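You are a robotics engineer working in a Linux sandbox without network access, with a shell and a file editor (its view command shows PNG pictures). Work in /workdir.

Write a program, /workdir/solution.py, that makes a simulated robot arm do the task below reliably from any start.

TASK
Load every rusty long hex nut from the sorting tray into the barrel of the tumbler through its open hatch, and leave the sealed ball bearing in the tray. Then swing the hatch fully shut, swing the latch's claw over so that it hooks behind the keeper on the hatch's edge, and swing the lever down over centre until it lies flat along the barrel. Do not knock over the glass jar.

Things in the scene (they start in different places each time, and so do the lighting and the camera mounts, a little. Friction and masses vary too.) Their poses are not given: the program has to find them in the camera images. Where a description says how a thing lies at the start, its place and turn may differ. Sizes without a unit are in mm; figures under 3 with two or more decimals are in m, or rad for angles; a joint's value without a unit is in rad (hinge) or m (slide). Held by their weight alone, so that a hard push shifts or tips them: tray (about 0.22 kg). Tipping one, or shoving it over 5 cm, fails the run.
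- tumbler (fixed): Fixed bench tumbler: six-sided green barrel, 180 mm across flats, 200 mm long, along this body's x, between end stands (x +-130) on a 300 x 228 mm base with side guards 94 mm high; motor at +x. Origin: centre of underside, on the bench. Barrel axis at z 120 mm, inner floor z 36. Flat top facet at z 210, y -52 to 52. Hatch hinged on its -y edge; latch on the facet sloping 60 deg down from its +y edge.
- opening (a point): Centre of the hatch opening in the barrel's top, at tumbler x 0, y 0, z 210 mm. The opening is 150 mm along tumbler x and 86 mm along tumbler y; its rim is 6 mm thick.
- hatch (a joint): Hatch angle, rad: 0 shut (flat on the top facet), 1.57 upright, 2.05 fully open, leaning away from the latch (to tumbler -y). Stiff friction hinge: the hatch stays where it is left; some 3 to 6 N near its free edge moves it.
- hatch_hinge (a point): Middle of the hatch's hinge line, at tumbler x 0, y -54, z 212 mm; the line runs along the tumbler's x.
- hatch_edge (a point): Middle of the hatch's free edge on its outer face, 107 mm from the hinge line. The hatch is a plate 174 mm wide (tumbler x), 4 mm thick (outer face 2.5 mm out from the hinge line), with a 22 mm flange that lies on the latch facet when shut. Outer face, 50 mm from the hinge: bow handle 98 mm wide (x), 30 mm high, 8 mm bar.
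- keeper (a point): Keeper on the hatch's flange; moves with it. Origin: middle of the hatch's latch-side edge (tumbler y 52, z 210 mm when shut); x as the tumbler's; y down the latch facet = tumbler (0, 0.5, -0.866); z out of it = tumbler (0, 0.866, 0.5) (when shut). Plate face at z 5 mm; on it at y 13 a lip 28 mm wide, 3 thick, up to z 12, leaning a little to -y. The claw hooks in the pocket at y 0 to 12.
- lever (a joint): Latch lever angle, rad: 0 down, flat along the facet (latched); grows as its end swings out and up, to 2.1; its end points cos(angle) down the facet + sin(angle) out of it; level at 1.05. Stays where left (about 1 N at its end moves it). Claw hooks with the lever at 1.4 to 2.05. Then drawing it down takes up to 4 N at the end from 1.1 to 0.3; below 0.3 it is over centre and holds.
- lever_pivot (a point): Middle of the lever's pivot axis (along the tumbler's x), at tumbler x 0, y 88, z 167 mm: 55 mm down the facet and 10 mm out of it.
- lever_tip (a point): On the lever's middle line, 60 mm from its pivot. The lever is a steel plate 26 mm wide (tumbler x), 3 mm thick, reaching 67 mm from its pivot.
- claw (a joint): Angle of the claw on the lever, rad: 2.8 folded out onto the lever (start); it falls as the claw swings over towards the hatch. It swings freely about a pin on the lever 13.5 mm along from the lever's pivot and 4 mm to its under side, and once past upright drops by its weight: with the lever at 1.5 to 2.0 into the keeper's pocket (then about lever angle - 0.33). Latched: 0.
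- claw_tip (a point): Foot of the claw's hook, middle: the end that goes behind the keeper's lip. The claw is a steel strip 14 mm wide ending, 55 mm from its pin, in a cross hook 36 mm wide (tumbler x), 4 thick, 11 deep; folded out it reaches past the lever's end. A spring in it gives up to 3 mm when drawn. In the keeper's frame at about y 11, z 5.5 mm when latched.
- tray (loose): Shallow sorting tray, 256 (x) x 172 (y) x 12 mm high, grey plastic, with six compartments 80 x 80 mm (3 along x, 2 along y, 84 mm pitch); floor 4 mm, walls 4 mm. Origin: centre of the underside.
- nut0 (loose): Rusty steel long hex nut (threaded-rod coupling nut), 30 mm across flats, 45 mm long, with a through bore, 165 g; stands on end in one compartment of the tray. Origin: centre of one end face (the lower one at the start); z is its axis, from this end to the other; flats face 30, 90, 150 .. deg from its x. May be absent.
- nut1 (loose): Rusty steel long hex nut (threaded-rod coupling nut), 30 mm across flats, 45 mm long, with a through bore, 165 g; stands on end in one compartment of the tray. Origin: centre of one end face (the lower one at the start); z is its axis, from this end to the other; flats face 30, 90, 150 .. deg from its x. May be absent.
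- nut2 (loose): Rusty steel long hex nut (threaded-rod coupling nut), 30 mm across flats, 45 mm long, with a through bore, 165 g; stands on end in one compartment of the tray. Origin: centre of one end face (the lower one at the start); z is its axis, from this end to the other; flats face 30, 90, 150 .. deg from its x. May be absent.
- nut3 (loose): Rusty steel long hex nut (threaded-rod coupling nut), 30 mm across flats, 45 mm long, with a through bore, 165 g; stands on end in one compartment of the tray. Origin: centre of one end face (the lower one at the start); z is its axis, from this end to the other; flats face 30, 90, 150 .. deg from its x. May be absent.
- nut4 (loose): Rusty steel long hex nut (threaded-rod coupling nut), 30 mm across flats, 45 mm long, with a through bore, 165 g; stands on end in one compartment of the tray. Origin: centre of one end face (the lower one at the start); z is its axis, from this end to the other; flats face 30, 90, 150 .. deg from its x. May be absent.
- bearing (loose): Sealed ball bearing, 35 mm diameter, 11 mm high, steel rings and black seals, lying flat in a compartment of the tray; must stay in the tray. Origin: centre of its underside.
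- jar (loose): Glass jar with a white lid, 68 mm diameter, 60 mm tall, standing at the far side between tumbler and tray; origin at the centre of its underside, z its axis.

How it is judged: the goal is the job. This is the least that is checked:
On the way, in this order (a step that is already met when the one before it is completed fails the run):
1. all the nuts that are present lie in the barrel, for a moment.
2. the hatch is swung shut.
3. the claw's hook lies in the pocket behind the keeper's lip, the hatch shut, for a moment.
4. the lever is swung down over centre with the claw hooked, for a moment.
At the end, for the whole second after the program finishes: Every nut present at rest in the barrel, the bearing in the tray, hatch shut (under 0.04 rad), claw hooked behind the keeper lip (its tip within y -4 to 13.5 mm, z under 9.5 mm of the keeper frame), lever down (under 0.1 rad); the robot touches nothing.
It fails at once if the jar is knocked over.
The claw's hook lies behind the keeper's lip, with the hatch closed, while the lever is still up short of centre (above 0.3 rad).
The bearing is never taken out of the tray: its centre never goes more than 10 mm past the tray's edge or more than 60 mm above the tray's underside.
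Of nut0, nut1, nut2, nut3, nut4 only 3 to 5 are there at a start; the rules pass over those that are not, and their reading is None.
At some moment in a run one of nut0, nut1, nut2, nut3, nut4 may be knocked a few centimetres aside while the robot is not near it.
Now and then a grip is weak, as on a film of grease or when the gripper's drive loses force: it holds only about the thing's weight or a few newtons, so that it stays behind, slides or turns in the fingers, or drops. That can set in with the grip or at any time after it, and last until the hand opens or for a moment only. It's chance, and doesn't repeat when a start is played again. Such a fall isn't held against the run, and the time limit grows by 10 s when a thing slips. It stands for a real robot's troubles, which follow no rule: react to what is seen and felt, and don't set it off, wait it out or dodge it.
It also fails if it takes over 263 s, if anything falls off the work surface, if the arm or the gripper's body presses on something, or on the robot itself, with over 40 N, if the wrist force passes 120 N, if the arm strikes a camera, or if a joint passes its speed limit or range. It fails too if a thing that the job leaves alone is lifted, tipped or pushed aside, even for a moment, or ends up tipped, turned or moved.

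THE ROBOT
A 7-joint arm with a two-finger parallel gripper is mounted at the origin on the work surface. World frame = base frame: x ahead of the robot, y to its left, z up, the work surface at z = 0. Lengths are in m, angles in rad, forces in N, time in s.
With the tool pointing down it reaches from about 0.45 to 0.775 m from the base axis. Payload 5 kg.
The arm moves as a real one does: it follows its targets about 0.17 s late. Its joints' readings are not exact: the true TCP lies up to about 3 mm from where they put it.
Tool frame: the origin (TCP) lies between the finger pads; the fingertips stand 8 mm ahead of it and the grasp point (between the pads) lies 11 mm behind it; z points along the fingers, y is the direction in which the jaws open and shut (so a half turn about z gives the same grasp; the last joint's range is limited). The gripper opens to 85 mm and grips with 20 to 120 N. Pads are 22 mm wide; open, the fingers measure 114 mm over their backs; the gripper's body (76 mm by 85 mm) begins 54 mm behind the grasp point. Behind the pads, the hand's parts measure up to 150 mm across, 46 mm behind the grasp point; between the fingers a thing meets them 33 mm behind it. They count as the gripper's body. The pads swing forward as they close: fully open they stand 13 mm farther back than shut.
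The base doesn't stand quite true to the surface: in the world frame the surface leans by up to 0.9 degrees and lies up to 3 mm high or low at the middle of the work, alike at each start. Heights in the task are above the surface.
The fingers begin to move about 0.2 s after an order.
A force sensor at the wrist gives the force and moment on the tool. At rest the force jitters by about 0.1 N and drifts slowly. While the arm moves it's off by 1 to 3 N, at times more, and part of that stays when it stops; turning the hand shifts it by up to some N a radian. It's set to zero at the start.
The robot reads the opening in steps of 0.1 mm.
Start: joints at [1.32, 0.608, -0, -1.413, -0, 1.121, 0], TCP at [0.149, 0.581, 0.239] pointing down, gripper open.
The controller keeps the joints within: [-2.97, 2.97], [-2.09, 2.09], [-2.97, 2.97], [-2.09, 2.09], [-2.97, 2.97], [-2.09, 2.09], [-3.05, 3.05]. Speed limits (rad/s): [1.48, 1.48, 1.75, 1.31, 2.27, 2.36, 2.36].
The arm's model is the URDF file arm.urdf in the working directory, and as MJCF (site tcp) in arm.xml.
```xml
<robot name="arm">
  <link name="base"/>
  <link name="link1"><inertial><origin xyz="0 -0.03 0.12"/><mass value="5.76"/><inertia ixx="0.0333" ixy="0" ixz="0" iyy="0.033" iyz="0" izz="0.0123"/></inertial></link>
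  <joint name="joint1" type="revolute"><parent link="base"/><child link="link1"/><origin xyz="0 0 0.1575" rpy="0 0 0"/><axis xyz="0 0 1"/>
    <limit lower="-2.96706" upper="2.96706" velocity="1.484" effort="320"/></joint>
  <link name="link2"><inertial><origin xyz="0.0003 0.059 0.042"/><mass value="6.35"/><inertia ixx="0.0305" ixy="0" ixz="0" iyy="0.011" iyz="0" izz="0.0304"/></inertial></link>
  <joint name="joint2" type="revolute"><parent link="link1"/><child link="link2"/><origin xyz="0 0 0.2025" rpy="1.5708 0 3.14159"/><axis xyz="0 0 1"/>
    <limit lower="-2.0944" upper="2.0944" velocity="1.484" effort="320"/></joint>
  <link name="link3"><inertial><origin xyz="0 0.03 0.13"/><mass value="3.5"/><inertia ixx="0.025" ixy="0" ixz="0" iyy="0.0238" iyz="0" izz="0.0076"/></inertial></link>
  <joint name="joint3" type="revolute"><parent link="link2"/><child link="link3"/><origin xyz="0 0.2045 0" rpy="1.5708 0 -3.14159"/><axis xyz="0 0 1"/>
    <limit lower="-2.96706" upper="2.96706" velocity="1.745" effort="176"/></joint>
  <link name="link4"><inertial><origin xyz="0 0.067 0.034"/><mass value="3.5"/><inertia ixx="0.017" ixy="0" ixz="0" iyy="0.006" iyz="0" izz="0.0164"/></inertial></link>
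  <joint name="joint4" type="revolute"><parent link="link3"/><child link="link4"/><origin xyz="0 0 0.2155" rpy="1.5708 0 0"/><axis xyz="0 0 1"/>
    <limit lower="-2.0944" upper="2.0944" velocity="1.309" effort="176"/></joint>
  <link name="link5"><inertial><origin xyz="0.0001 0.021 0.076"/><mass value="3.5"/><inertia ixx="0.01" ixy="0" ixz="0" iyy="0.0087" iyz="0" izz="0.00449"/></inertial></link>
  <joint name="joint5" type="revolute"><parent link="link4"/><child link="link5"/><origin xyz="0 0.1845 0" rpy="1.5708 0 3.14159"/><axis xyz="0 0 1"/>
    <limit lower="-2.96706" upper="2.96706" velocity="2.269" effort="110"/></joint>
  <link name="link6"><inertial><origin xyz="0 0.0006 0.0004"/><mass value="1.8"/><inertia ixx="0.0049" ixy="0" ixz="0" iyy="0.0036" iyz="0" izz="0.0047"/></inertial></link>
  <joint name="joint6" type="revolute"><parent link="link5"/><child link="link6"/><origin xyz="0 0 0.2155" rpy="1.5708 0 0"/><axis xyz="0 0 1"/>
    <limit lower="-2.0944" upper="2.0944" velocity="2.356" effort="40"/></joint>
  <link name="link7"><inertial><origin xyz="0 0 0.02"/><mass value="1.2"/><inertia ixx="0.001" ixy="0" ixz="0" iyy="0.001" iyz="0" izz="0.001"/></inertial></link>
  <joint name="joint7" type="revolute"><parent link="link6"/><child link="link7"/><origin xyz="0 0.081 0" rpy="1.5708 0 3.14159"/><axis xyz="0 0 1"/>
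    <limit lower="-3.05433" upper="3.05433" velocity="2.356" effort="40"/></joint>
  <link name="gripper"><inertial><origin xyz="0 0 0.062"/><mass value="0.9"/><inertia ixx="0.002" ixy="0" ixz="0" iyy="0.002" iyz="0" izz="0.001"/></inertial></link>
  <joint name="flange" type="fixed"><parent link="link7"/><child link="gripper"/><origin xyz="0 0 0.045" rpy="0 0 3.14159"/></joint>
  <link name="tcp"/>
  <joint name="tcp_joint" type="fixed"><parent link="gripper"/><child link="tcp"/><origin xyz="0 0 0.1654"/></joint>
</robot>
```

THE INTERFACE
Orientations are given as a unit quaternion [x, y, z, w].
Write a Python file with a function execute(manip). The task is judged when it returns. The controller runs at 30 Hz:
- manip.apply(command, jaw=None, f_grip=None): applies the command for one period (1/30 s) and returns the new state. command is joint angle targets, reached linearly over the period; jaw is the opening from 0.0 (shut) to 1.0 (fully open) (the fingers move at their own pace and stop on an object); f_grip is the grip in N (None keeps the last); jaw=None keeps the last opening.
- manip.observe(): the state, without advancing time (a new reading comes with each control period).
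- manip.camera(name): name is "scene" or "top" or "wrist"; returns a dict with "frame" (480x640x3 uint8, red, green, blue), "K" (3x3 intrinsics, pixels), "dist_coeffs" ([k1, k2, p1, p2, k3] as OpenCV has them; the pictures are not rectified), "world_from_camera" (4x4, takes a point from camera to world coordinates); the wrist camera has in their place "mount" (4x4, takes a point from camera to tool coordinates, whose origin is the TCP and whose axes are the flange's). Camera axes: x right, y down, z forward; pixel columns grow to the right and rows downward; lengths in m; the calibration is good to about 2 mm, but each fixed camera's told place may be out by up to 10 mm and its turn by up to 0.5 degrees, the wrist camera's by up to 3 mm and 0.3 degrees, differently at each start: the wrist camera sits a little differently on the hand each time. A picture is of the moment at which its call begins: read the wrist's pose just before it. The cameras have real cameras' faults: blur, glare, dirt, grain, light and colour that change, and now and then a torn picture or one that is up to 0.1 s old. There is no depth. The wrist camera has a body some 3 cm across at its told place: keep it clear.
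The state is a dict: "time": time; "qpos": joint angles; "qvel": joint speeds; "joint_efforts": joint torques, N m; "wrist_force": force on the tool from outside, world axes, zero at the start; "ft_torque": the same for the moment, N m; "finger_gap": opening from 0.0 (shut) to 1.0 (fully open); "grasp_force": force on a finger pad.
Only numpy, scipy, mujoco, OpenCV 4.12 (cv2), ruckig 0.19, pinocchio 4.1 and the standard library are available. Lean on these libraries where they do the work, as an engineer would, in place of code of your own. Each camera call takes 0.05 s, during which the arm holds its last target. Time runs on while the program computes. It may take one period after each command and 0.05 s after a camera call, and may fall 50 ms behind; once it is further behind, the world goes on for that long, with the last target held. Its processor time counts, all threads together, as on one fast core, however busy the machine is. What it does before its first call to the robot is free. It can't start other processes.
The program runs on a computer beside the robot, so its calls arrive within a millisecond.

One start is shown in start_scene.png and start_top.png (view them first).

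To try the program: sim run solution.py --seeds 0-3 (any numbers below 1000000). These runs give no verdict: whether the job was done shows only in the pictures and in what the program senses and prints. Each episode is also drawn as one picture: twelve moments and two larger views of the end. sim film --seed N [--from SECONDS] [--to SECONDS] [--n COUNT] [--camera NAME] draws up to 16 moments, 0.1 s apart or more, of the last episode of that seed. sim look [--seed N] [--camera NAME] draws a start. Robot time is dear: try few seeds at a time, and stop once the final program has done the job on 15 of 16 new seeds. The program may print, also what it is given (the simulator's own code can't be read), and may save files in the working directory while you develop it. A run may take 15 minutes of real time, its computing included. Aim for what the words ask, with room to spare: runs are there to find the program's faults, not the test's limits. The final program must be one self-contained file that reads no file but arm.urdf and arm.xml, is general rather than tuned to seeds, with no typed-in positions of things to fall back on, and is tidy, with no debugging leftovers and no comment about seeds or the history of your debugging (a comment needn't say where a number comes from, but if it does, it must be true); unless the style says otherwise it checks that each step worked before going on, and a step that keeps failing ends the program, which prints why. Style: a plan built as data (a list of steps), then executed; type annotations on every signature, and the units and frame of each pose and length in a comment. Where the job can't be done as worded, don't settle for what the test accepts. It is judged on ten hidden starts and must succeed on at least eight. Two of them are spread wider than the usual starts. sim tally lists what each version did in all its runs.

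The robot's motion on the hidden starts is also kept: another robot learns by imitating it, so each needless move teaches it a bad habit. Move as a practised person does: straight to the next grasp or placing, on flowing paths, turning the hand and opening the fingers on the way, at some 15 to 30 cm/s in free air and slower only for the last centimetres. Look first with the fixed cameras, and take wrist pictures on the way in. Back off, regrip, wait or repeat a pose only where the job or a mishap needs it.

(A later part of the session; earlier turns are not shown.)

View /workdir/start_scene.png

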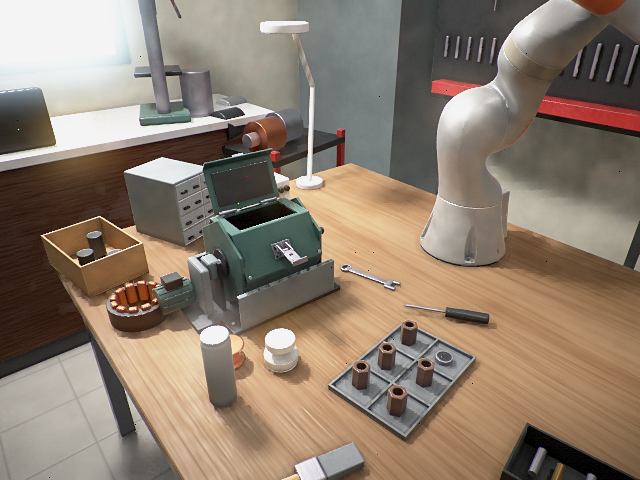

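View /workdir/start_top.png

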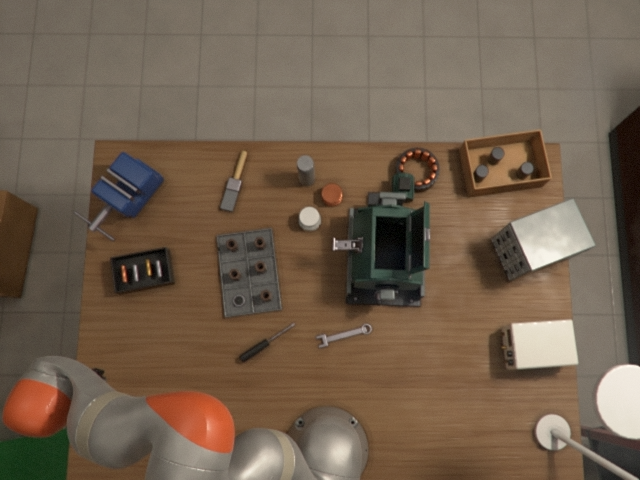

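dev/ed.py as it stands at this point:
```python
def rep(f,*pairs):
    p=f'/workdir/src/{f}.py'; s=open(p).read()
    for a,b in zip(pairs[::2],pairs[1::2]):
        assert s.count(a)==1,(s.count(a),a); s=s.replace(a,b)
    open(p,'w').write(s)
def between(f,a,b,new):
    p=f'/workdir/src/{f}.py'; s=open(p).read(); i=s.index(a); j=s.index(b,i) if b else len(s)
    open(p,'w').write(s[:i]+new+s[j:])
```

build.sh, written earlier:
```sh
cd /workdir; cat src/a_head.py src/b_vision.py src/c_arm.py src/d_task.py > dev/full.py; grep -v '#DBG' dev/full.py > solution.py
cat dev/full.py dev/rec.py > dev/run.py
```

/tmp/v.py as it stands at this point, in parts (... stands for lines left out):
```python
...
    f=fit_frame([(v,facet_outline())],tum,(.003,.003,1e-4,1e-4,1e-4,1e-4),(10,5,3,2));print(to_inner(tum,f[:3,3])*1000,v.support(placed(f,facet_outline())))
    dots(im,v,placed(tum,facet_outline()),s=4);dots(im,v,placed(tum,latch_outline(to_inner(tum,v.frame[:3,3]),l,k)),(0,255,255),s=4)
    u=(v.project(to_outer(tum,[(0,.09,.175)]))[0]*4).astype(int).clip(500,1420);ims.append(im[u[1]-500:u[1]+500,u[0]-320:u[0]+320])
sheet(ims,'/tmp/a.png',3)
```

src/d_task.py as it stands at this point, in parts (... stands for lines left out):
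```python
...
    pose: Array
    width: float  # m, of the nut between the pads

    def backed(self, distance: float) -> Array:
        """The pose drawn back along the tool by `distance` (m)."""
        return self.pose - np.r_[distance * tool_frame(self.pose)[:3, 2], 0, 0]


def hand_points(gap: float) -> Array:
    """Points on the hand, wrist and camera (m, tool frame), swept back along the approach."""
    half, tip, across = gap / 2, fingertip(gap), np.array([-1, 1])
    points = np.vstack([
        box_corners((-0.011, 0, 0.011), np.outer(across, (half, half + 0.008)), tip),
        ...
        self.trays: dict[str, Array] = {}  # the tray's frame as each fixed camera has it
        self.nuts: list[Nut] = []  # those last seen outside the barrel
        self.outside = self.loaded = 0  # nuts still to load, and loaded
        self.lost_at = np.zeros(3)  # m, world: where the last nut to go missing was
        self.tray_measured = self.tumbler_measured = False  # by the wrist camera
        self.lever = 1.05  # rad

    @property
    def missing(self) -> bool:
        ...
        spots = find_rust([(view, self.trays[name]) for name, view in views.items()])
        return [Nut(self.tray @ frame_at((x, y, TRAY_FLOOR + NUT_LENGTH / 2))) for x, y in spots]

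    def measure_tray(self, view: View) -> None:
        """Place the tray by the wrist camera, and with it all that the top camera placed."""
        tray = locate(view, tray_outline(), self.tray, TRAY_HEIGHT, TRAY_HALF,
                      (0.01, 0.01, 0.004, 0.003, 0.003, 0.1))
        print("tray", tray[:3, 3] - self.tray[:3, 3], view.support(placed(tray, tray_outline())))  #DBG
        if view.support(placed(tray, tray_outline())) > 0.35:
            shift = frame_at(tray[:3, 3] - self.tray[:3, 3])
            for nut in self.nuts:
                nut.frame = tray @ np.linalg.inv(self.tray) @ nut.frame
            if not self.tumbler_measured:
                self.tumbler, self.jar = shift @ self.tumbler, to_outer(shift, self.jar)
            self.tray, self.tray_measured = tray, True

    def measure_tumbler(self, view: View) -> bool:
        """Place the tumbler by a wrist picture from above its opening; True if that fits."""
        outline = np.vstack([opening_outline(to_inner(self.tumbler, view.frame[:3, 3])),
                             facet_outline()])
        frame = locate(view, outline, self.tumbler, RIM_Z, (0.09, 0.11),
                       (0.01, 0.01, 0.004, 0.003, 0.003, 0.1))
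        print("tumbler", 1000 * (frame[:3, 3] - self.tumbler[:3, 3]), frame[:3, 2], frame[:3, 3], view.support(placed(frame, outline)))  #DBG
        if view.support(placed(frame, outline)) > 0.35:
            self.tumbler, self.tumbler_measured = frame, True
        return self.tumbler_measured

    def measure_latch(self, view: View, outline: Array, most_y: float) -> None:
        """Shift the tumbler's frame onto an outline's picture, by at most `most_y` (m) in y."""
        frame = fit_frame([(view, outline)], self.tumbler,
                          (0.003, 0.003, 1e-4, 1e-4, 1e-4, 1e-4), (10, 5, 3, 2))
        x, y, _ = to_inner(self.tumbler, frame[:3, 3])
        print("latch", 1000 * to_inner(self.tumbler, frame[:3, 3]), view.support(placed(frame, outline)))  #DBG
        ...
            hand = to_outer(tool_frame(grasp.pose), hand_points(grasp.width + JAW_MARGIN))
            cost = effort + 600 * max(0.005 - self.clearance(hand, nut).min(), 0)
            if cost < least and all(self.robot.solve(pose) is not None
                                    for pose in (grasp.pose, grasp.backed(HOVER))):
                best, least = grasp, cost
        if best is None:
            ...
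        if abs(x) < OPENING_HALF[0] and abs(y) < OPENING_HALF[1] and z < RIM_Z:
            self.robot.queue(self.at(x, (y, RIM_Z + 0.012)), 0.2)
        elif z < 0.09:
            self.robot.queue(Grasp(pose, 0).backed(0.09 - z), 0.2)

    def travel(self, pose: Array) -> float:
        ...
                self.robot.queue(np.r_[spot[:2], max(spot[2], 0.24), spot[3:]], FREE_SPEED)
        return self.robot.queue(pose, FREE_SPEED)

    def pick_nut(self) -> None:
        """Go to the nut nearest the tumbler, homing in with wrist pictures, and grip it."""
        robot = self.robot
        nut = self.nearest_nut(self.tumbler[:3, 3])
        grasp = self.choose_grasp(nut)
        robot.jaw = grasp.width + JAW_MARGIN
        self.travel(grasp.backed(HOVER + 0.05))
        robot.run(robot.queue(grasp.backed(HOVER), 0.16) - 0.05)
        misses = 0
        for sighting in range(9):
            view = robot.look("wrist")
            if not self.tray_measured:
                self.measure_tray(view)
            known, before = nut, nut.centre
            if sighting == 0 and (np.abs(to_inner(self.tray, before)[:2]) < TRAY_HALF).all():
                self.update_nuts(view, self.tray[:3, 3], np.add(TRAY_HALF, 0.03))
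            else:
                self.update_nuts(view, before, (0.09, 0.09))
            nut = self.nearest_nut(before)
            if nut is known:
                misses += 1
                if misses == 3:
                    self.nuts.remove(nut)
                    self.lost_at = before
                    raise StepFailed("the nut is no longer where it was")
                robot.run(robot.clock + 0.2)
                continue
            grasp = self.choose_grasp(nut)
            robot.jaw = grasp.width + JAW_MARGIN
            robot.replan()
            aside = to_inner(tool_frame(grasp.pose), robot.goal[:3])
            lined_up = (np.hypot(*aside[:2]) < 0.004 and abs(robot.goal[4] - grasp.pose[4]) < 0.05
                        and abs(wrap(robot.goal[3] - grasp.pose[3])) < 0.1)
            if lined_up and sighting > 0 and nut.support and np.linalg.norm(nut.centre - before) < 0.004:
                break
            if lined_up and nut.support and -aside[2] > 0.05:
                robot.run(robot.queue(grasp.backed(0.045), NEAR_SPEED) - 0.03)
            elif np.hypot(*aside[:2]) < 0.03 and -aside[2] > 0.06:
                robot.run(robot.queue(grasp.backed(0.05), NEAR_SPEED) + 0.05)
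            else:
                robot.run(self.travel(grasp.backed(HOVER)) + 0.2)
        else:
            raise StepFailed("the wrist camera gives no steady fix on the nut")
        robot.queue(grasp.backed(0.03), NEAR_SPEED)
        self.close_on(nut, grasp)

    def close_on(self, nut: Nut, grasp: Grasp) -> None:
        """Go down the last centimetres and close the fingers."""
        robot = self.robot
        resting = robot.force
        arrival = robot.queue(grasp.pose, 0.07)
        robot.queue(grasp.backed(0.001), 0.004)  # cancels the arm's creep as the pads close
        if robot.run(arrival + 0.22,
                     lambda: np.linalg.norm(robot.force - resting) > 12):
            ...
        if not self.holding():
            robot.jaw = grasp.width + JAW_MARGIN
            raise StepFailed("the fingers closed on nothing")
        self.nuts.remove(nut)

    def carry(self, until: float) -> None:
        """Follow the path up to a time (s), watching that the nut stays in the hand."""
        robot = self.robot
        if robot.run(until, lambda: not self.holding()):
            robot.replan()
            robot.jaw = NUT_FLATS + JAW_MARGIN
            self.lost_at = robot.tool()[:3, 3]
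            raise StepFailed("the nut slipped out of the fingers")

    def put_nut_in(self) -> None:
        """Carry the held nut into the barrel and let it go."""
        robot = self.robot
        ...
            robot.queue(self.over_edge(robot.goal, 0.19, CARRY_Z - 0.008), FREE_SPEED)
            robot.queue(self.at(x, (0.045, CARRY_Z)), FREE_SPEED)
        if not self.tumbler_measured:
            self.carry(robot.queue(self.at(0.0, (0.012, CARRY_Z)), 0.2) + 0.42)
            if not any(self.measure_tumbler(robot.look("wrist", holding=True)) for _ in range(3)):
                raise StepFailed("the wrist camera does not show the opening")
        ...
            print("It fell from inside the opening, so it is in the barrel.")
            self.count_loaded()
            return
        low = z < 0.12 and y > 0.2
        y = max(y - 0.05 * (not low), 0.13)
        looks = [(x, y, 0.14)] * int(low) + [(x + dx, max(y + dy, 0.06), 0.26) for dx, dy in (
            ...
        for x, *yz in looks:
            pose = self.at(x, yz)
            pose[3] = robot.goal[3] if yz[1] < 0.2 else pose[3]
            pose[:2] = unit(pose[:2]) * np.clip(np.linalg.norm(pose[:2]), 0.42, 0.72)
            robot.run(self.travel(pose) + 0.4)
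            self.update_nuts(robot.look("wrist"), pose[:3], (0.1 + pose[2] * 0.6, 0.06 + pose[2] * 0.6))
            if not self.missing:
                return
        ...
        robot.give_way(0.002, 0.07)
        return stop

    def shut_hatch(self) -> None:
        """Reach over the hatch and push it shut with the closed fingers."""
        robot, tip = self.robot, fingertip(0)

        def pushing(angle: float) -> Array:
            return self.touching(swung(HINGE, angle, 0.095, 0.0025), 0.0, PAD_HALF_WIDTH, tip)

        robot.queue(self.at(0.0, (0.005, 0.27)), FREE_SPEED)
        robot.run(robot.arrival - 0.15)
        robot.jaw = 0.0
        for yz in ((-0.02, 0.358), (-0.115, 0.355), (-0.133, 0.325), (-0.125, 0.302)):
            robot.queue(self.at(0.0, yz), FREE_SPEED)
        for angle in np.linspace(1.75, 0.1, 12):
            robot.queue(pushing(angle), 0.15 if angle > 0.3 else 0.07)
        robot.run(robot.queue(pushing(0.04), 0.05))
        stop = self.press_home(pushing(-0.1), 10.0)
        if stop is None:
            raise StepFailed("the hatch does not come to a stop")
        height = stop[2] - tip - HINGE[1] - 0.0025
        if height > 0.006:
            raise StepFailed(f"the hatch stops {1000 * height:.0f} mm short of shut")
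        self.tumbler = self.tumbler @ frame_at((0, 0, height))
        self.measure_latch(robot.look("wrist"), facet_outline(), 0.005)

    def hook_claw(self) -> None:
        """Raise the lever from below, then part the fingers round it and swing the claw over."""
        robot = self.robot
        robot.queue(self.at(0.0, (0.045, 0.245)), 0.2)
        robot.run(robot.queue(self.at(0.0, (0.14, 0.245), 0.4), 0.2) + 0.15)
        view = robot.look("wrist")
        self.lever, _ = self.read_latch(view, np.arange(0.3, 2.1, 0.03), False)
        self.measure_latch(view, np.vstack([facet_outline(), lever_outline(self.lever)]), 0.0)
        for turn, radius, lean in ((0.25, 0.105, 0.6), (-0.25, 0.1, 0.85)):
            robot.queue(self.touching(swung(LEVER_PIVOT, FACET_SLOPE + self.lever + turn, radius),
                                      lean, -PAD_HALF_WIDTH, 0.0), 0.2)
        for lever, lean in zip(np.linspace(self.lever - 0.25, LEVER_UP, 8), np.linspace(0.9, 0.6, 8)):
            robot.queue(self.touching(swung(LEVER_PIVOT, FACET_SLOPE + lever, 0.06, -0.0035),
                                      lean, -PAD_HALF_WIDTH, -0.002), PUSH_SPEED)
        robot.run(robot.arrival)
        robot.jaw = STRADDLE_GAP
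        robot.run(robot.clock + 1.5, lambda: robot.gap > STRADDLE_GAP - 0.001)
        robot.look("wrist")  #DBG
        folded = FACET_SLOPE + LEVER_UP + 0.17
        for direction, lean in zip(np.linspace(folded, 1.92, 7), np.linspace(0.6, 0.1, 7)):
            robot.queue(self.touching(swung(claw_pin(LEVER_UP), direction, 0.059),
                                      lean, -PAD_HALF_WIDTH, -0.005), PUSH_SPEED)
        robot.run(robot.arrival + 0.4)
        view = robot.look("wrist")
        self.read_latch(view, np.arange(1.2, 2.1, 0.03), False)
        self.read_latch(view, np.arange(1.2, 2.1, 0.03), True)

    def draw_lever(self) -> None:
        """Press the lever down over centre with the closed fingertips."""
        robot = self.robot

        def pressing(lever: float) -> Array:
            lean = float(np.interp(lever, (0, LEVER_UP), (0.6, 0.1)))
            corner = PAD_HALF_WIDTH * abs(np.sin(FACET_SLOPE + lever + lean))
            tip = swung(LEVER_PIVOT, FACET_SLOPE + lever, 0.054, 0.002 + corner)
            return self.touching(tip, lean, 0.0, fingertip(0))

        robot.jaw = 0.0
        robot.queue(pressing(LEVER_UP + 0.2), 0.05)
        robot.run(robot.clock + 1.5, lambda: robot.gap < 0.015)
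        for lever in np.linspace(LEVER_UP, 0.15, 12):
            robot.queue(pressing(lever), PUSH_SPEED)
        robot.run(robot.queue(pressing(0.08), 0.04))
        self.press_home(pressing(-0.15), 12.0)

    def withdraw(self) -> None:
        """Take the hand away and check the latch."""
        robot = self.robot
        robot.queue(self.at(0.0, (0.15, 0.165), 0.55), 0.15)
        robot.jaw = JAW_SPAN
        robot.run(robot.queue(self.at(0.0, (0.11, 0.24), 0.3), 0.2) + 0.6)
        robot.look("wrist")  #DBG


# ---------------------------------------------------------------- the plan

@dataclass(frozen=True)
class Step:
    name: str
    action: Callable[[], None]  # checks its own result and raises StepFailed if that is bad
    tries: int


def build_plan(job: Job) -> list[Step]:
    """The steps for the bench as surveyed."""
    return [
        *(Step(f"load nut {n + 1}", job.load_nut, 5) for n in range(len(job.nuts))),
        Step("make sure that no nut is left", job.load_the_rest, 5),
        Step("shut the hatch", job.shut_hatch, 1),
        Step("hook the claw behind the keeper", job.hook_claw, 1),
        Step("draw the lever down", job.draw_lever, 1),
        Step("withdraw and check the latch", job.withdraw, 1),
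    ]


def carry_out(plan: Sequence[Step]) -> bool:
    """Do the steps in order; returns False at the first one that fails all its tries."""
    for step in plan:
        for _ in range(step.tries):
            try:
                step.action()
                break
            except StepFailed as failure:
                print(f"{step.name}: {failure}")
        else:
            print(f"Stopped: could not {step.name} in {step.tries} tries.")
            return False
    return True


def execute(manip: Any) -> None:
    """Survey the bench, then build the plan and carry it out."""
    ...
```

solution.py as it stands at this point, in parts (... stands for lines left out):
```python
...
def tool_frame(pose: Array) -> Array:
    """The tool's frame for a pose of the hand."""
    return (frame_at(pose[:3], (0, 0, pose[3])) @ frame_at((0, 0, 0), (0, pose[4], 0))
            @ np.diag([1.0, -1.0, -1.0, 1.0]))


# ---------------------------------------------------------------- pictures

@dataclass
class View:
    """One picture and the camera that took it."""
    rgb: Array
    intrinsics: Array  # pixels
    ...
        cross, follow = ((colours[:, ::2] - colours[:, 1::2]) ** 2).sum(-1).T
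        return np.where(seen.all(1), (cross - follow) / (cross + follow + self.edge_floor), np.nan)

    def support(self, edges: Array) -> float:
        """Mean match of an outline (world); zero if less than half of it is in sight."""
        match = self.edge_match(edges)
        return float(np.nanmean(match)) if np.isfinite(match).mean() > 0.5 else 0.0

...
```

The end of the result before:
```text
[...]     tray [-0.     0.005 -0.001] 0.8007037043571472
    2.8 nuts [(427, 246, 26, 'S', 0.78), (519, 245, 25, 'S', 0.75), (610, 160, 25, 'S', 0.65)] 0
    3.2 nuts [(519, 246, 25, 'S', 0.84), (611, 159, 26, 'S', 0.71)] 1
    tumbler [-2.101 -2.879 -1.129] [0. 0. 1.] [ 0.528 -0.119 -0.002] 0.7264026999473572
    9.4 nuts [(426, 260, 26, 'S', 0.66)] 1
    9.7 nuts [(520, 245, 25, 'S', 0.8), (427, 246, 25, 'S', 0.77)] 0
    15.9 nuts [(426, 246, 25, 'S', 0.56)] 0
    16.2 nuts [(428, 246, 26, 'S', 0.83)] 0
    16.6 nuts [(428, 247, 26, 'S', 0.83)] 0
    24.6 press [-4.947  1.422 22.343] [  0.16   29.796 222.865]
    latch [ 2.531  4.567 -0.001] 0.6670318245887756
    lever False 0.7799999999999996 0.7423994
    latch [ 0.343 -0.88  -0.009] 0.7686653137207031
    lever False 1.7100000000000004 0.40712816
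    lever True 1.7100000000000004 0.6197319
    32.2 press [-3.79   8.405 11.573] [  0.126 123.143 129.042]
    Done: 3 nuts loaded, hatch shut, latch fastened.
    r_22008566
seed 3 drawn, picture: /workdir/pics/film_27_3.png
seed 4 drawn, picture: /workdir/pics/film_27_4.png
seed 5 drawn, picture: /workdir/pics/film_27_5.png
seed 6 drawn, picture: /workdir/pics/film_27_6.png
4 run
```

```bash
cd /workdir; cat > /tmp/v.py <<'E'
exec(open('dev/t1.py').read())
ims=[];i2=[]
for n,l in (('r_22010605',1.77),('r_22011061',1.8),('r_22008074',1.71),('r_22008566',1.71)):
  P=load(n);tum=P[-1]['tum']
  W=[c for c in P if c['name']=='wrist']
  for c,a,L in ((W[-2],(l,l-.33,0),ims),(W[-1],(0,0,.0025),i2)):
    v=V(c);im=big(c,3);eye=to_inner(tum,v.frame[:3,3])
    f=fit_frame([(v,facet_outline())],tum,(.003,.003,1e-4,1e-4,1e-4,1e-4),(10,5,3,2));print(to_inner(tum,f[:3,3])*1000)
    dots(im,v,placed(tum,np.vstack([facet_outline(),lever_outline(a[0])])),s=3);dots(im,v,placed(tum,claw_outline(eye,*a)),(0,255,255),s=3)
    u=(v.project(to_outer(tum,[(0,.09,.175)]))[0]*3).astype(int).clip(450,990);L.append(im[u[1]-450:u[1]+450,u[0]-240:u[0]+240])
  v=V(W[-3]);f=fit_frame([(v,facet_outline())],tum,(.003,.003,1e-4,1e-4,1e-4,1e-4),(10,5,3,2));print('straddle',to_inner(tum,f[:3,3])*1000)
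sheet(ims+i2,'/tmp/a.png',4)
E
python /tmp/v.py
```

View /tmp/a.png

```text
[ 0.127  0.326 -0.008]
[-1.447 -0.284 -0.013]
straddle [ 0.89  -3.103  0.007]
[ 0.059 -0.047 -0.002]
[ 0.116 -0.349  0.   ]
straddle [ 1.167 -3.91   0.03 ]
[-0.121  0.284 -0.01 ]
[-0.234 -0.462 -0.004]
straddle [ 0.953 -4.395  0.007]
[-0.033 -0.931  0.003]
[-0.084 -0.924 -0.006]
straddle [ 0.618 -1.184  0.003]
```

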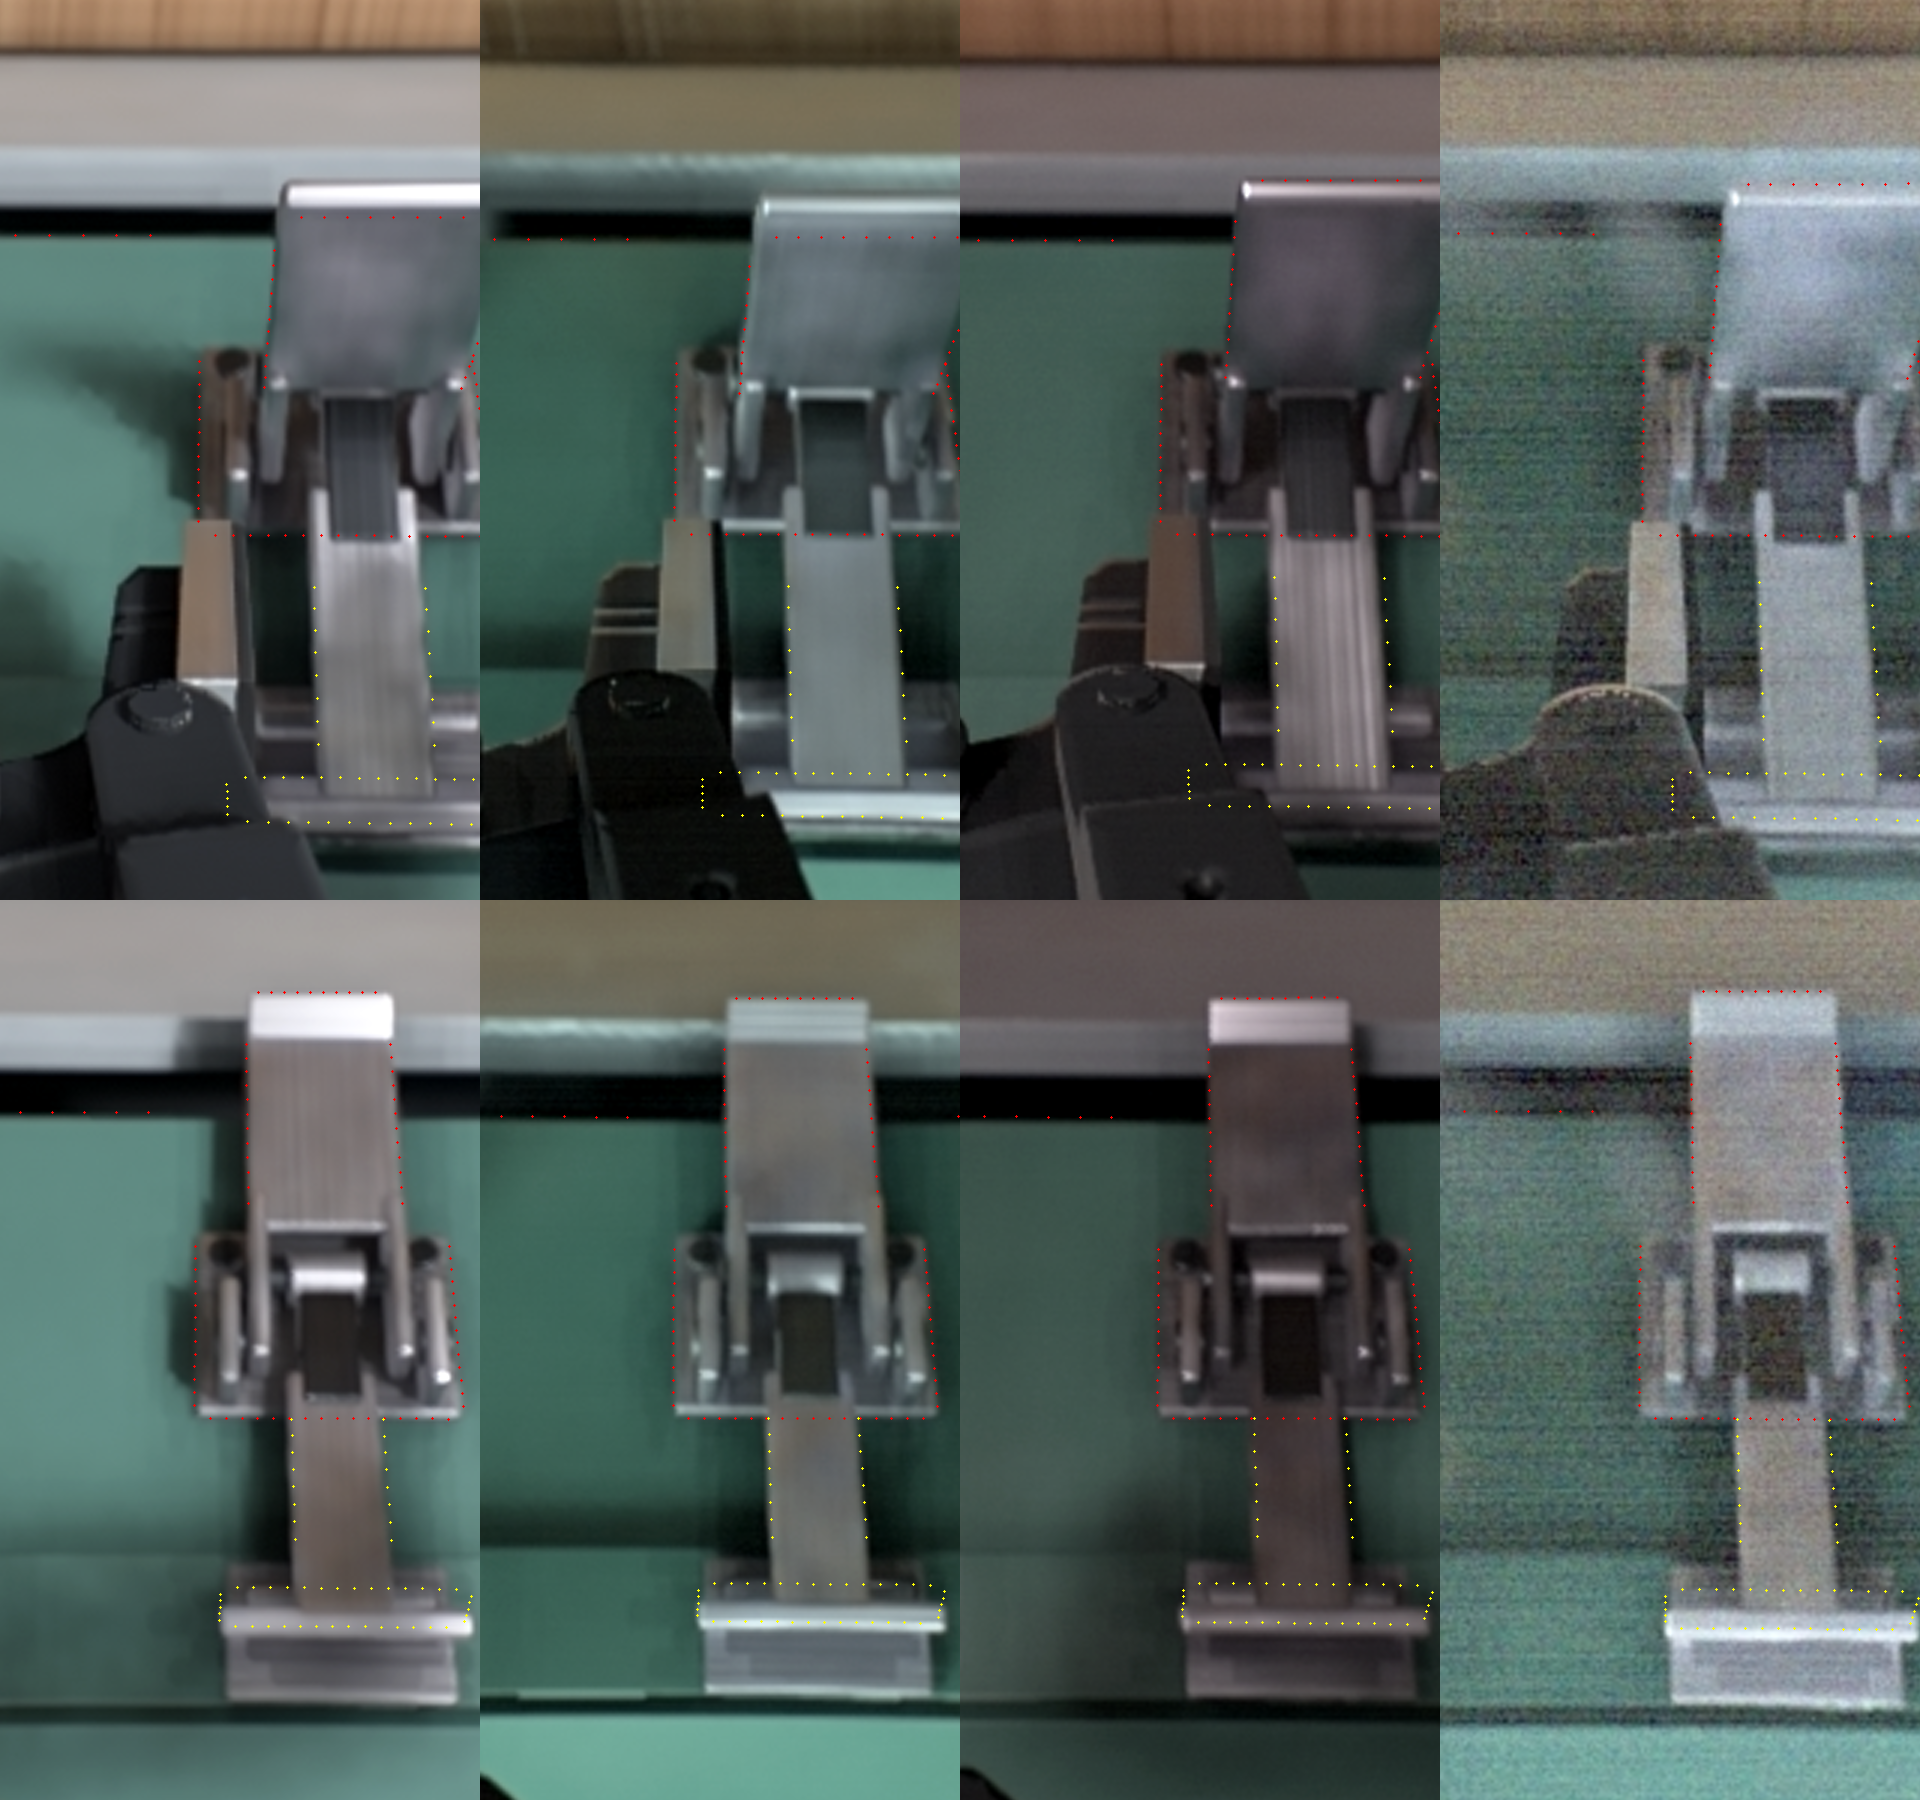

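```bash
cd /workdir; python - <<'E'
import sys,re; sys.path.insert(0,'dev')
from ed import *
rep('a_head','''           @ np.diag([1.0, -1.0, -1.0, 1.0]))

''','''           @ np.diag([1.0, -1.0, -1.0, 1.0]))


def backed(pose: Array, distance: float) -> Array:
    """A pose of the hand drawn back along the tool by `distance` (m)."""
    return pose - np.r_[distance * tool_frame(pose)[:3, 2], 0, 0]

''')
between('d_task','\n    def backed(self','\n\ndef hand_points','')
p='src/d_task.py';s=open(p).read();s=s.replace('grasp.backed(','backed(grasp.pose, ').replace('Grasp(pose, 0).backed(','backed(pose, ');open(p,'w').write(s)
between('d_task','    def measure_tray','    def measure_tumbler','''    def measure_tray(self, view: View) -> None:
        """Place the tray by the wrist camera, and with it all that only the fixed ones placed.

        A late picture misplaces it, so the most central of the first few fits is the one kept.
        """
        tray = locate(view, tray_outline(), self.tray, TRAY_HEIGHT, TRAY_HALF,
                      (0.01, 0.01, 0.003, 0.003, 0.003, 0.1))
        print("tray", 1000 * tray[:3, 3], view.support(placed(tray, tray_outline())))  #DBG
        if view.support(placed(tray, tray_outline())) < 0.45:
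            return
        self.tray_fits.insert(0, tray)
        tray = min(self.tray_fits, key=lambda one: sum(np.linalg.norm((one - other)[:3, 3])
                                                       for other in self.tray_fits))
        for nut in self.nuts:
            if not nut.support:
                nut.frame = tray @ np.linalg.inv(self.tray) @ nut.frame
        if not self.tumbler_measured:
            shift = frame_at((*(tray - self.tray)[:2, 3], 0))
            self.tumbler, self.jar = shift @ self.tumbler, to_outer(shift, self.jar)
        self.tray = tray

''')
rep('d_task','''        self.tray_measured = self.tumbler_measured = False  # by the wrist camera
''','''        self.tray_fits: list[Array] = []  # its frame in wrist pictures, latest first
        self.tumbler_measured = False  # by the wrist camera
''','''        self.lever = 1.05  # rad
''','','(10, 5, 3, 2))','(16, 8, 4, 2))','(0.012, CARRY_Z)), 0.2) + 0.42','(0.012, CARRY_Z)), 0.2) + 0.48')
between('d_task','    def pick_nut','    def close_on','''    def pick_nut(self) -> None:
        """Go to the nut nearest the tumbler, homing in with wrist pictures, and grip it."""
        robot, nut, misses = self.robot, self.nearest_nut(self.tumbler[:3, 3]), 0
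        grasp = self.choose_grasp(nut)
        robot.jaw = grasp.width + JAW_MARGIN
        if np.linalg.norm((robot.goal - grasp.pose)[:2]) > 0.06:
            self.travel(backed(grasp.pose, HOVER + 0.05))
        robot.run(robot.queue(backed(grasp.pose, HOVER), 0.16) - 0.05)
        for sighting in range(10):
            view = robot.look("wrist")
            on_tray = (np.abs(to_inner(self.tray, nut.centre)[:2]) < TRAY_HALF).all()
            if on_tray and len(self.tray_fits) < (5 if sighting else 1):
                self.measure_tray(view)
            if on_tray and sighting == 0:
                self.update_nuts(view, self.tray[:3, 3], np.add(TRAY_HALF, 0.03))
            else:
                self.update_nuts(view, nut.centre, (0.09, 0.09))
            known, nut = nut, self.nearest_nut(nut.centre)
            if nut is known:
                misses += 1
                if misses == 3:
                    self.nuts.remove(nut)
                    self.lost_at = nut.centre
                    raise StepFailed("the nut is no longer where it was")
                robot.run(robot.clock + 0.2)
                continue
            grasp = self.choose_grasp(nut)
            robot.jaw = grasp.width + JAW_MARGIN
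            robot.replan()
            steady = sighting > 0 and np.linalg.norm((nut.centre - known.centre)[:2]) < 0.005
            if self.line_up(grasp, steady):
                self.close_on(nut, grasp)
                return
        raise StepFailed("the wrist camera gives no steady fix on the nut")

    def line_up(self, grasp: Grasp, steady: bool) -> bool:
        """True if the hand may go down on a grasp; if not, steer it nearer for the next picture."""
        robot = self.robot
        *aside, ahead = to_inner(tool_frame(grasp.pose), robot.goal[:3])
        miss = np.linalg.norm(aside)
        turn = max(abs(wrap(robot.goal[3] - grasp.pose[3])), abs(robot.goal[4] - grasp.pose[4]))
        if steady and miss < 0.005 and turn < 0.12:
            return True
        if miss < 0.01 or (miss < 0.03 and -ahead > 0.06):
            robot.run(max(robot.queue(backed(grasp.pose, 0.048), NEAR_SPEED), robot.clock + 0.15))
        else:
            if -ahead < 0.06:
                robot.queue(backed(robot.goal, 0.02), NEAR_SPEED)
            robot.run(self.travel(backed(grasp.pose, HOVER)) + 0.2)
        return False

''')
rep('d_task','''        resting = robot.force
''','''        resting = robot.force
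        robot.queue(backed(grasp.pose, 0.03), NEAR_SPEED)
''','''        self.nuts.remove(nut)

    def carry''','''        self.nuts.remove(nut)
        self.picked = nut

    def carry''','''        self.lost_at = np.zeros''','''        self.picked = Nut(np.eye(4))  # the nut last gripped, as it stood
        self.lost_at = np.zeros''','''            self.lost_at = robot.tool()[:3, 3]
''','''            self.lost_at = robot.tool()[:3, 3]
            if np.linalg.norm(self.lost_at - self.picked.centre) < 0.07:
                self.nuts.append(self.picked)
''')
between('d_task','        low = z < 0.12','            pose[:2] = unit','''        y = max(y - 0.05, 0.13)
        for dx, dy in ((0, 0), (0, 0.15), (-0.17, 0.1), (-0.17, -0.1), (0.15, -0.1), (0.15, 0.1), (0, 0.3)):
            pose = self.at(x + dx, (max(y + dy, 0.06), 0.25))
''')
rep('d_task','(0.1 + pose[2] * 0.6, 0.06 + pose[2] * 0.6)','(0.24, 0.2)')
between('d_task','    def shut_hatch','\n\n# ---------------------------------------------------------------- the plan','''    def shut_hatch(self) -> None:
        """Reach over the hatch and push it shut with the closed fingers."""
        robot, tip = self.robot, fingertip(0)

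        def pushing(angle: float) -> Array:
            return self.touching(swung(HINGE, angle, 0.095, 0.0025), 0.0, PAD_HALF_WIDTH, tip)

        robot.run(robot.queue(backed(robot.goal, 0.09), FREE_SPEED) - 0.15)
        robot.jaw = 0.0
        for yz in ((-0.02, 0.358), (-0.115, 0.355), (-0.133, 0.325), (-0.125, 0.302)):
            robot.queue(self.at(0.0, yz), FREE_SPEED)
        for angle in np.linspace(1.75, 0.1, 12):
            robot.queue(pushing(angle), 0.15 if angle > 0.2 else 0.08)
        robot.run(robot.queue(pushing(0.055), 0.05))
        stop = self.press_home(pushing(-0.1), 9.0)
        if stop is None:
            raise StepFailed("the hatch does not come to a stop")
        height = stop[2] - to_inner(self.tumbler, pushing(0.0)[:3])[2] - TOUCH_MARGIN
        if height > 0.007:
            raise StepFailed(f"the hatch stops {1000 * height:.0f} mm short of shut")
        self.tumbler = self.tumbler @ frame_at((0, 0, height))
        self.measure_latch(robot.look("wrist"), facet_outline(), 0.008)

    def find_lever(self) -> float:
        """Pass over the latch, place it sideways by a picture and read the lever's angle (rad)."""
        robot = self.robot
        robot.jaw = 0.0
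        beside_latch = to_inner(self.tumbler, robot.goal[:3])[1] > 0.11
        robot.queue(backed(robot.goal, 0.06 if beside_latch else 0.022), 0.2)
        robot.run(robot.queue(self.at(0.0, (0.14, 0.245), 0.4), 0.2) + 0.15)
        for _ in range(3):
            view = robot.look("wrist")
            lever, score = self.read_latch(view, np.arange(0.3, 2.1, 0.03), False)
            if score < 0.45:
                lever, score = max((lever, score), self.read_latch(view, np.arange(0.3, 2.1, 0.03), True),
                                   key=lambda reading: reading[1])
            if score > 0.3:
                self.measure_latch(view, np.vstack([facet_outline(), lever_outline(lever)]), 0.0)
                return lever
            robot.run(robot.clock + 0.2)
        raise StepFailed("the wrist camera does not show the lever")

    def hook_claw(self) -> None:
        """Raise the lever from below, then part the fingers round it and swing the claw over."""
        robot = self.robot

        def lifting(origin: Array, direction: float, radius: float, lean: float) -> Array:
            return self.touching(swung(origin, direction, radius), lean, -PAD_HALF_WIDTH, -0.003)

        lever = self.find_lever()
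        below = FACET_SLOPE + float(np.clip(lever - 0.28, 0.25, 1.3))
        robot.queue(lifting(LEVER_PIVOT, min(FACET_SLOPE + lever + 0.25, 0.5), 0.105, 0.6), 0.2)
        robot.queue(lifting(LEVER_PIVOT, below, 0.1, 0.85), 0.2)
        raised = FACET_SLOPE + LEVER_UP
        for direction, lean in zip(np.linspace(below, raised - 0.05, 8), np.linspace(0.9, 0.6, 8)):
            robot.queue(lifting(LEVER_PIVOT, direction, 0.06, lean), PUSH_SPEED)
        robot.run(robot.arrival)
        robot.jaw = STRADDLE_GAP
        if not robot.run(robot.clock + 1.5, lambda: robot.gap > STRADDLE_GAP - 0.004):
            raise StepFailed("the fingers do not open")
        for direction, lean in zip(np.linspace(raised + 0.17, 1.92, 7), np.linspace(0.6, 0.1, 7)):
            robot.queue(lifting(claw_pin(LEVER_UP), direction, 0.057, lean), PUSH_SPEED)
        for _ in range(2):
            robot.run(max(robot.arrival + 0.4, robot.clock + 0.2))
            view, levers = robot.look("wrist"), np.arange(1.5, 2.06, 0.02)
            hooked, folded = (self.read_latch(view, levers, state)[1] for state in (True, False))
            if hooked > max(folded, 0.3):
                return
        raise StepFailed("the claw has not dropped into the keeper's pocket")

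    def draw_lever(self) -> None:
        """Press the lever down over centre with the closed fingertips."""
        robot = self.robot

        def pressing(lever: float) -> Array:
            lean = float(np.interp(lever, (0, LEVER_UP), (0.6, 0.1)))
            corner = PAD_HALF_WIDTH * abs(np.sin(FACET_SLOPE + lever + lean))
            return self.touching(swung(LEVER_PIVOT, FACET_SLOPE + lever, 0.054, corner),
                                 lean, 0.0, fingertip(0))

        def angle_of(point: Array) -> float:
            y, z = point[1:] - LEVER_PIVOT
            return float(np.arctan2(z, y))

        flat = angle_of(to_inner(self.tumbler, pressing(0.0)[:3]))
        start = float(np.clip(angle_of(to_inner(self.tumbler, robot.goal[:3])) - flat, 0.2, LEVER_UP))
        robot.jaw = 0.0
        robot.queue(pressing(start + 0.2), 0.05)
        robot.run(robot.clock + 1.5, lambda: robot.gap < 0.02)
        for lever in np.linspace(start, 0.15, 12):
            robot.queue(pressing(lever), PUSH_SPEED)
        robot.run(robot.queue(pressing(0.08), 0.04))
        stop = self.press_home(pressing(-0.15), 11.0)
        print("flat", None if stop is None else angle_of(stop) - flat)  #DBG
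        if stop is None or angle_of(stop) - flat > 0.07:
            raise StepFailed("the lever does not come to lie flat on the barrel")

    def withdraw(self) -> None:
        """Take the hand away, opening it, and look whether the latch holds."""
        robot = self.robot
        if robot.jaw == 0:
            robot.run(robot.queue(self.at(0.0, (0.15, 0.165), 0.55), 0.15) - 0.1)
            robot.jaw = JAW_SPAN
            robot.queue(self.at(0.0, (0.11, 0.24), 0.3), 0.2)
        robot.run(max(robot.arrival + 0.6, robot.clock + 0.2))
        view = robot.look("wrist")
        eye = to_inner(self.tumbler, view.frame[:3, 3])
        latched, riding = (view.support(placed(self.tumbler, claw_outline(eye, 0.0, *claw)), 3.0)
                           for claw in ((0.0, 0.0025), (0.13, 0.0)))
        down = view.support(placed(self.tumbler, lever_outline(0.0)), 3.0)
        print("final", latched, riding, down)  #DBG
        if down < 0.3 or latched < max(riding, 0.3):
            raise StepFailed("the latch does not look fastened")
''')
rep('d_task','''job.shut_hatch, 1),
        Step("hook the claw behind the keeper", job.hook_claw, 1),
        Step("draw the lever down", job.draw_lever, 1),
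        Step("withdraw and check the latch", job.withdraw, 1),''','''job.shut_hatch, 3),
        Step("hook the claw behind the keeper", job.hook_claw, 4),
        Step("draw the lever down", job.draw_lever, 3),
        Step("withdraw and check the latch", job.withdraw, 3),''',' - TOUCH_MARGIN','')
rep('b_vision','''    def support(self, edges: Array) -> float:''','''    def support(self, edges: Array, reach: float = 1.0) -> float:''','match = self.edge_match(edges)','match = self.edge_match(edges, reach)')
E
cat > dev/inject.py <<'E'

DROPS=[0.33,0.22,0.14,0.085,None]
_apply=_Rec.apply; _S=dict(n=0,until=0,done=set())
def _ap(s,q,jaw=None,f_grip=None):
    j=_J[-1]; t=j.robot.state['time']; k=j.loaded
    x,y,z=to_inner(j.tumbler,j.robot.tool()[:3,3])
    if j.holding() and k not in _S['done'] and k<len(DROPS) and DROPS[k] and y<DROPS[k] and z>.09:
        _S['done'].add(k); _S['until']=t+.1; print(f'{t:.1f} INJECT',round(x,3),round(y,3),round(z,3))
    if t<_S['until']: jaw=.42 if j.robot.gap<.032 else .6
    return _apply(s,q,jaw,f_grip)
_Rec.apply=_ap
E
echo 'cat dev/run.py dev/inject.py > dev/run_drop.py' >> dev/build.sh; sh dev/build.sh; sim run dev/run_drop.py --seeds 7-8 | grep -v ' grip \|^    tray'
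```

```text
seed 7: ran (65.55 s, 0.23 s of it while the program computed)
  peaks (forces smoothed over 0.04 s; joint_speed as a share of its limit): {'wrist_N': 49.91, 'joint_speed': 0.6}
  printed:
    2.3 nuts [(522, 242, 25, 'S', 0.83), (350, 303, 25, 'S', 0.76), (517, 321, 25, 'S', 0.76), (444, 233, 25, 'S', 0.74)] 0
    2.7 nuts [(522, 242, 25, 'S', 0.84), (444, 233, 25, 'S', 0.82), (517, 323, 25, 'S', 0.75)] 1
    4.8 INJECT -0.051 0.325 0.127
    load nut 1: the nut slipped out of the fingers
    5.7 nuts [(542, 118, 21, 'S', 0.74)] 3
    6.9 nuts [(543, 118, 21, 'S', 0.75)] 3
    7.2 nuts [(543, 118, 21, 'S', 0.75)] 3
    tumbler [ 0.235 -0.776 -1.349] [-0.    -0.002  1.   ] [ 0.544 -0.128 -0.001] 0.8653927445411682
    11.6 loaded
    13.6 nuts [(349, 306, 25, 'S', 0.69), (445, 235, 25, 'S', 0.67)] 1
    14.0 nuts [(516, 323, 25, 'S', 0.89), (445, 234, 25, 'S', 0.88), (350, 304, 25, 'S', 0.86)] 0
    16.6 INJECT -0.083 0.216 0.226
    load nut 2: the nut slipped out of the fingers
    17.9 nuts [] 2
    18.9 nuts [] 2
    19.9 nuts [(527, 144, 14, 'L', 0.67)] 2
    21.0 nuts [] 3
    21.2 nuts [] 3
    21.4 nuts [(546, 143, 14, 'L', 0.76)] 2
    21.8 nuts [] 3
    load nut 2: the nut is no longer where it was
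    23.0 nuts [(534, 142, 14, 'L', 0.55)] 2
    24.1 nuts [(547, 142, 14, 'L', 0.57)] 2
    24.4 nuts [(547, 143, 14, 'L', 0.6)] 2
    28.3 loaded
    30.6 nuts [(350, 304, 25, 'S', 0.73), (517, 322, 25, 'S', 0.68)] 0
    30.9 nuts [(516, 326, 25, 'S', 0.69)] 1
    34.2 INJECT -0.011 0.134 0.257
    load nut 3: the nut slipped out of the fingers
    35.6 nuts [(487, 50, 22, 'S', 0.65)] 1
    37.1 nuts [(486, 49, 21, 'S', 0.85)] 1
    37.4 nuts [(486, 49, 21, 'S', 0.87)] 1
    41.3 loaded
    43.6 nuts [(350, 304, 25, 'S', 0.78)] 0
    44.0 nuts [(350, 304, 25, 'S', 0.83)] 0
    47.4 INJECT -0.04 0.081 0.26
    load nut 4: the nut slipped out of the fingers
    It fell from inside the opening, so it is in the barrel.
    51.5 press [-3.965  1.355 18.232] [  0.134  29.774 222.219]
    latch [ 0.219  0.699 -0.007] 0.7966170310974121
    lever False 0.3 0.4633934
    latch [-0.165  2.469 -0.013] 0.5760475993156433
    hook the claw behind the keeper: the hand ran into something
    lever False 0.32999999999999996 0.63278884
    latch [ 0.525 -2.053  0.004] 0.8752205967903137
    hook the claw behind the keeper: the hand ran into something
    lever False 0.3 0.6418068
    latch [ 0.002 -2.01   0.004] 0.8816287517547607
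    hook the claw behind the keeper: the hand ran into something
    lever False 0.3 0.6330973
    latch [ 0.004 -2.077  0.003] 0.8875595331192017
    hook the claw behind the keeper: the hand ran into something
    Stopped: could not hook the claw behind the keeper in 4 tries.
    r_22044220
seed 8: ran (41.82 s, 0.93 s of it while the program computed)
  peaks (forces smoothed over 0.04 s; joint_speed as a share of its limit): {'wrist_N': 7.18, 'joint_speed': 0.6}
  printed:
    2.4 nuts [(541, 230, 24, 'S', 0.84), (457, 243, 24, 'S', 0.78), (390, 337, 24, 'S', 0.74), (550, 314, 24, 'S', 0.7), (465, 327, 24, 'S', 0.66)] 0
    2.8 nuts [(550, 315, 26, 'S', 0.89), (541, 230, 25, 'S', 0.86), (457, 243, 25, 'S', 0.86), (465, 328, 25, 'S', 0.83)] 1
    4.9 INJECT -0.038 0.328 0.132
    load nut 1: the nut slipped out of the fingers
    5.8 nuts [] 4
    6.9 nuts [(388, 340, 25, 'S', 0.91), (457, 243, 25, 'S', 0.87), (464, 328, 25, 'S', 0.8), (549, 315, 25, 'S', 0.71)] 0
    8.0 nuts [(458, 242, 25, 'S', 0.81)] 3
    9.2 nuts [] 4
    10.7 nuts [] 4
    11.9 nuts [] 4
    13.3 nuts [(465, 326, 25, 'S', 0.88), (388, 337, 25, 'S', 0.87), (457, 241, 25, 'S', 0.83), (549, 312, 25, 'S', 0.82)] 0
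    load nut 1: a nut is nowhere to be seen
    14.8 nuts [] 4
    15.8 nuts [(464, 329, 25, 'S', 0.86), (457, 243, 25, 'S', 0.83), (550, 316, 25, 'S', 0.7)] 1
    16.9 nuts [(458, 242, 25, 'S', 0.84)] 3
    18.1 nuts [] 4
    19.7 nuts [] 4
    20.9 nuts [] 4
    22.2 nuts [(465, 326, 25, 'S', 0.87), (388, 351, 25, 'S', 0.86), (550, 313, 25, 'S', 0.82), (457, 241, 25, 'S', 0.81)] 0
    load nut 1: a nut is nowhere to be seen
    23.8 nuts [] 4
    24.7 nuts [(464, 329, 25, 'S', 0.86), (457, 243, 25, 'S', 0.83), (550, 316, 25, 'S', 0.7)] 1
    25.9 nuts [(458, 242, 25, 'S', 0.82)] 3
    27.1 nuts [] 4
    28.7 nuts [] 4
    29.9 nuts [] 4
    31.3 nuts [(465, 326, 25, 'S', 0.87), (388, 352, 25, 'S', 0.86), (550, 313, 25, 'S', 0.83), (457, 241, 25, 'S', 0.81)] 0
    load nut 1: a nut is nowhere to be seen
    32.9 nuts [] 4
    33.8 nuts [(464, 329, 25, 'S', 0.86), (457, 243, 25, 'S', 0.85), (550, 316, 25, 'S', 0.71)] 1
    34.9 nuts [(458, 243, 25, 'S', 0.84)] 3
    36.1 nuts [] 4
    37.7 nuts [] 4
    38.9 nuts [] 4
    40.3 nuts [(465, 326, 25, 'S', 0.87), (388, 351, 25, 'S', 0.86), (457, 241, 25, 'S', 0.83), (550, 313, 25, 'S', 0.83)] 0
    load nut 1: a nut is nowhere to be seen
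    Stopped: could not load nut 1 in 5 tries.
    r_22035643
seed 7 drawn, picture: /workdir/pics/film_29_7.png
seed 8 drawn, picture: /workdir/pics/film_29_8.png
2 run
```

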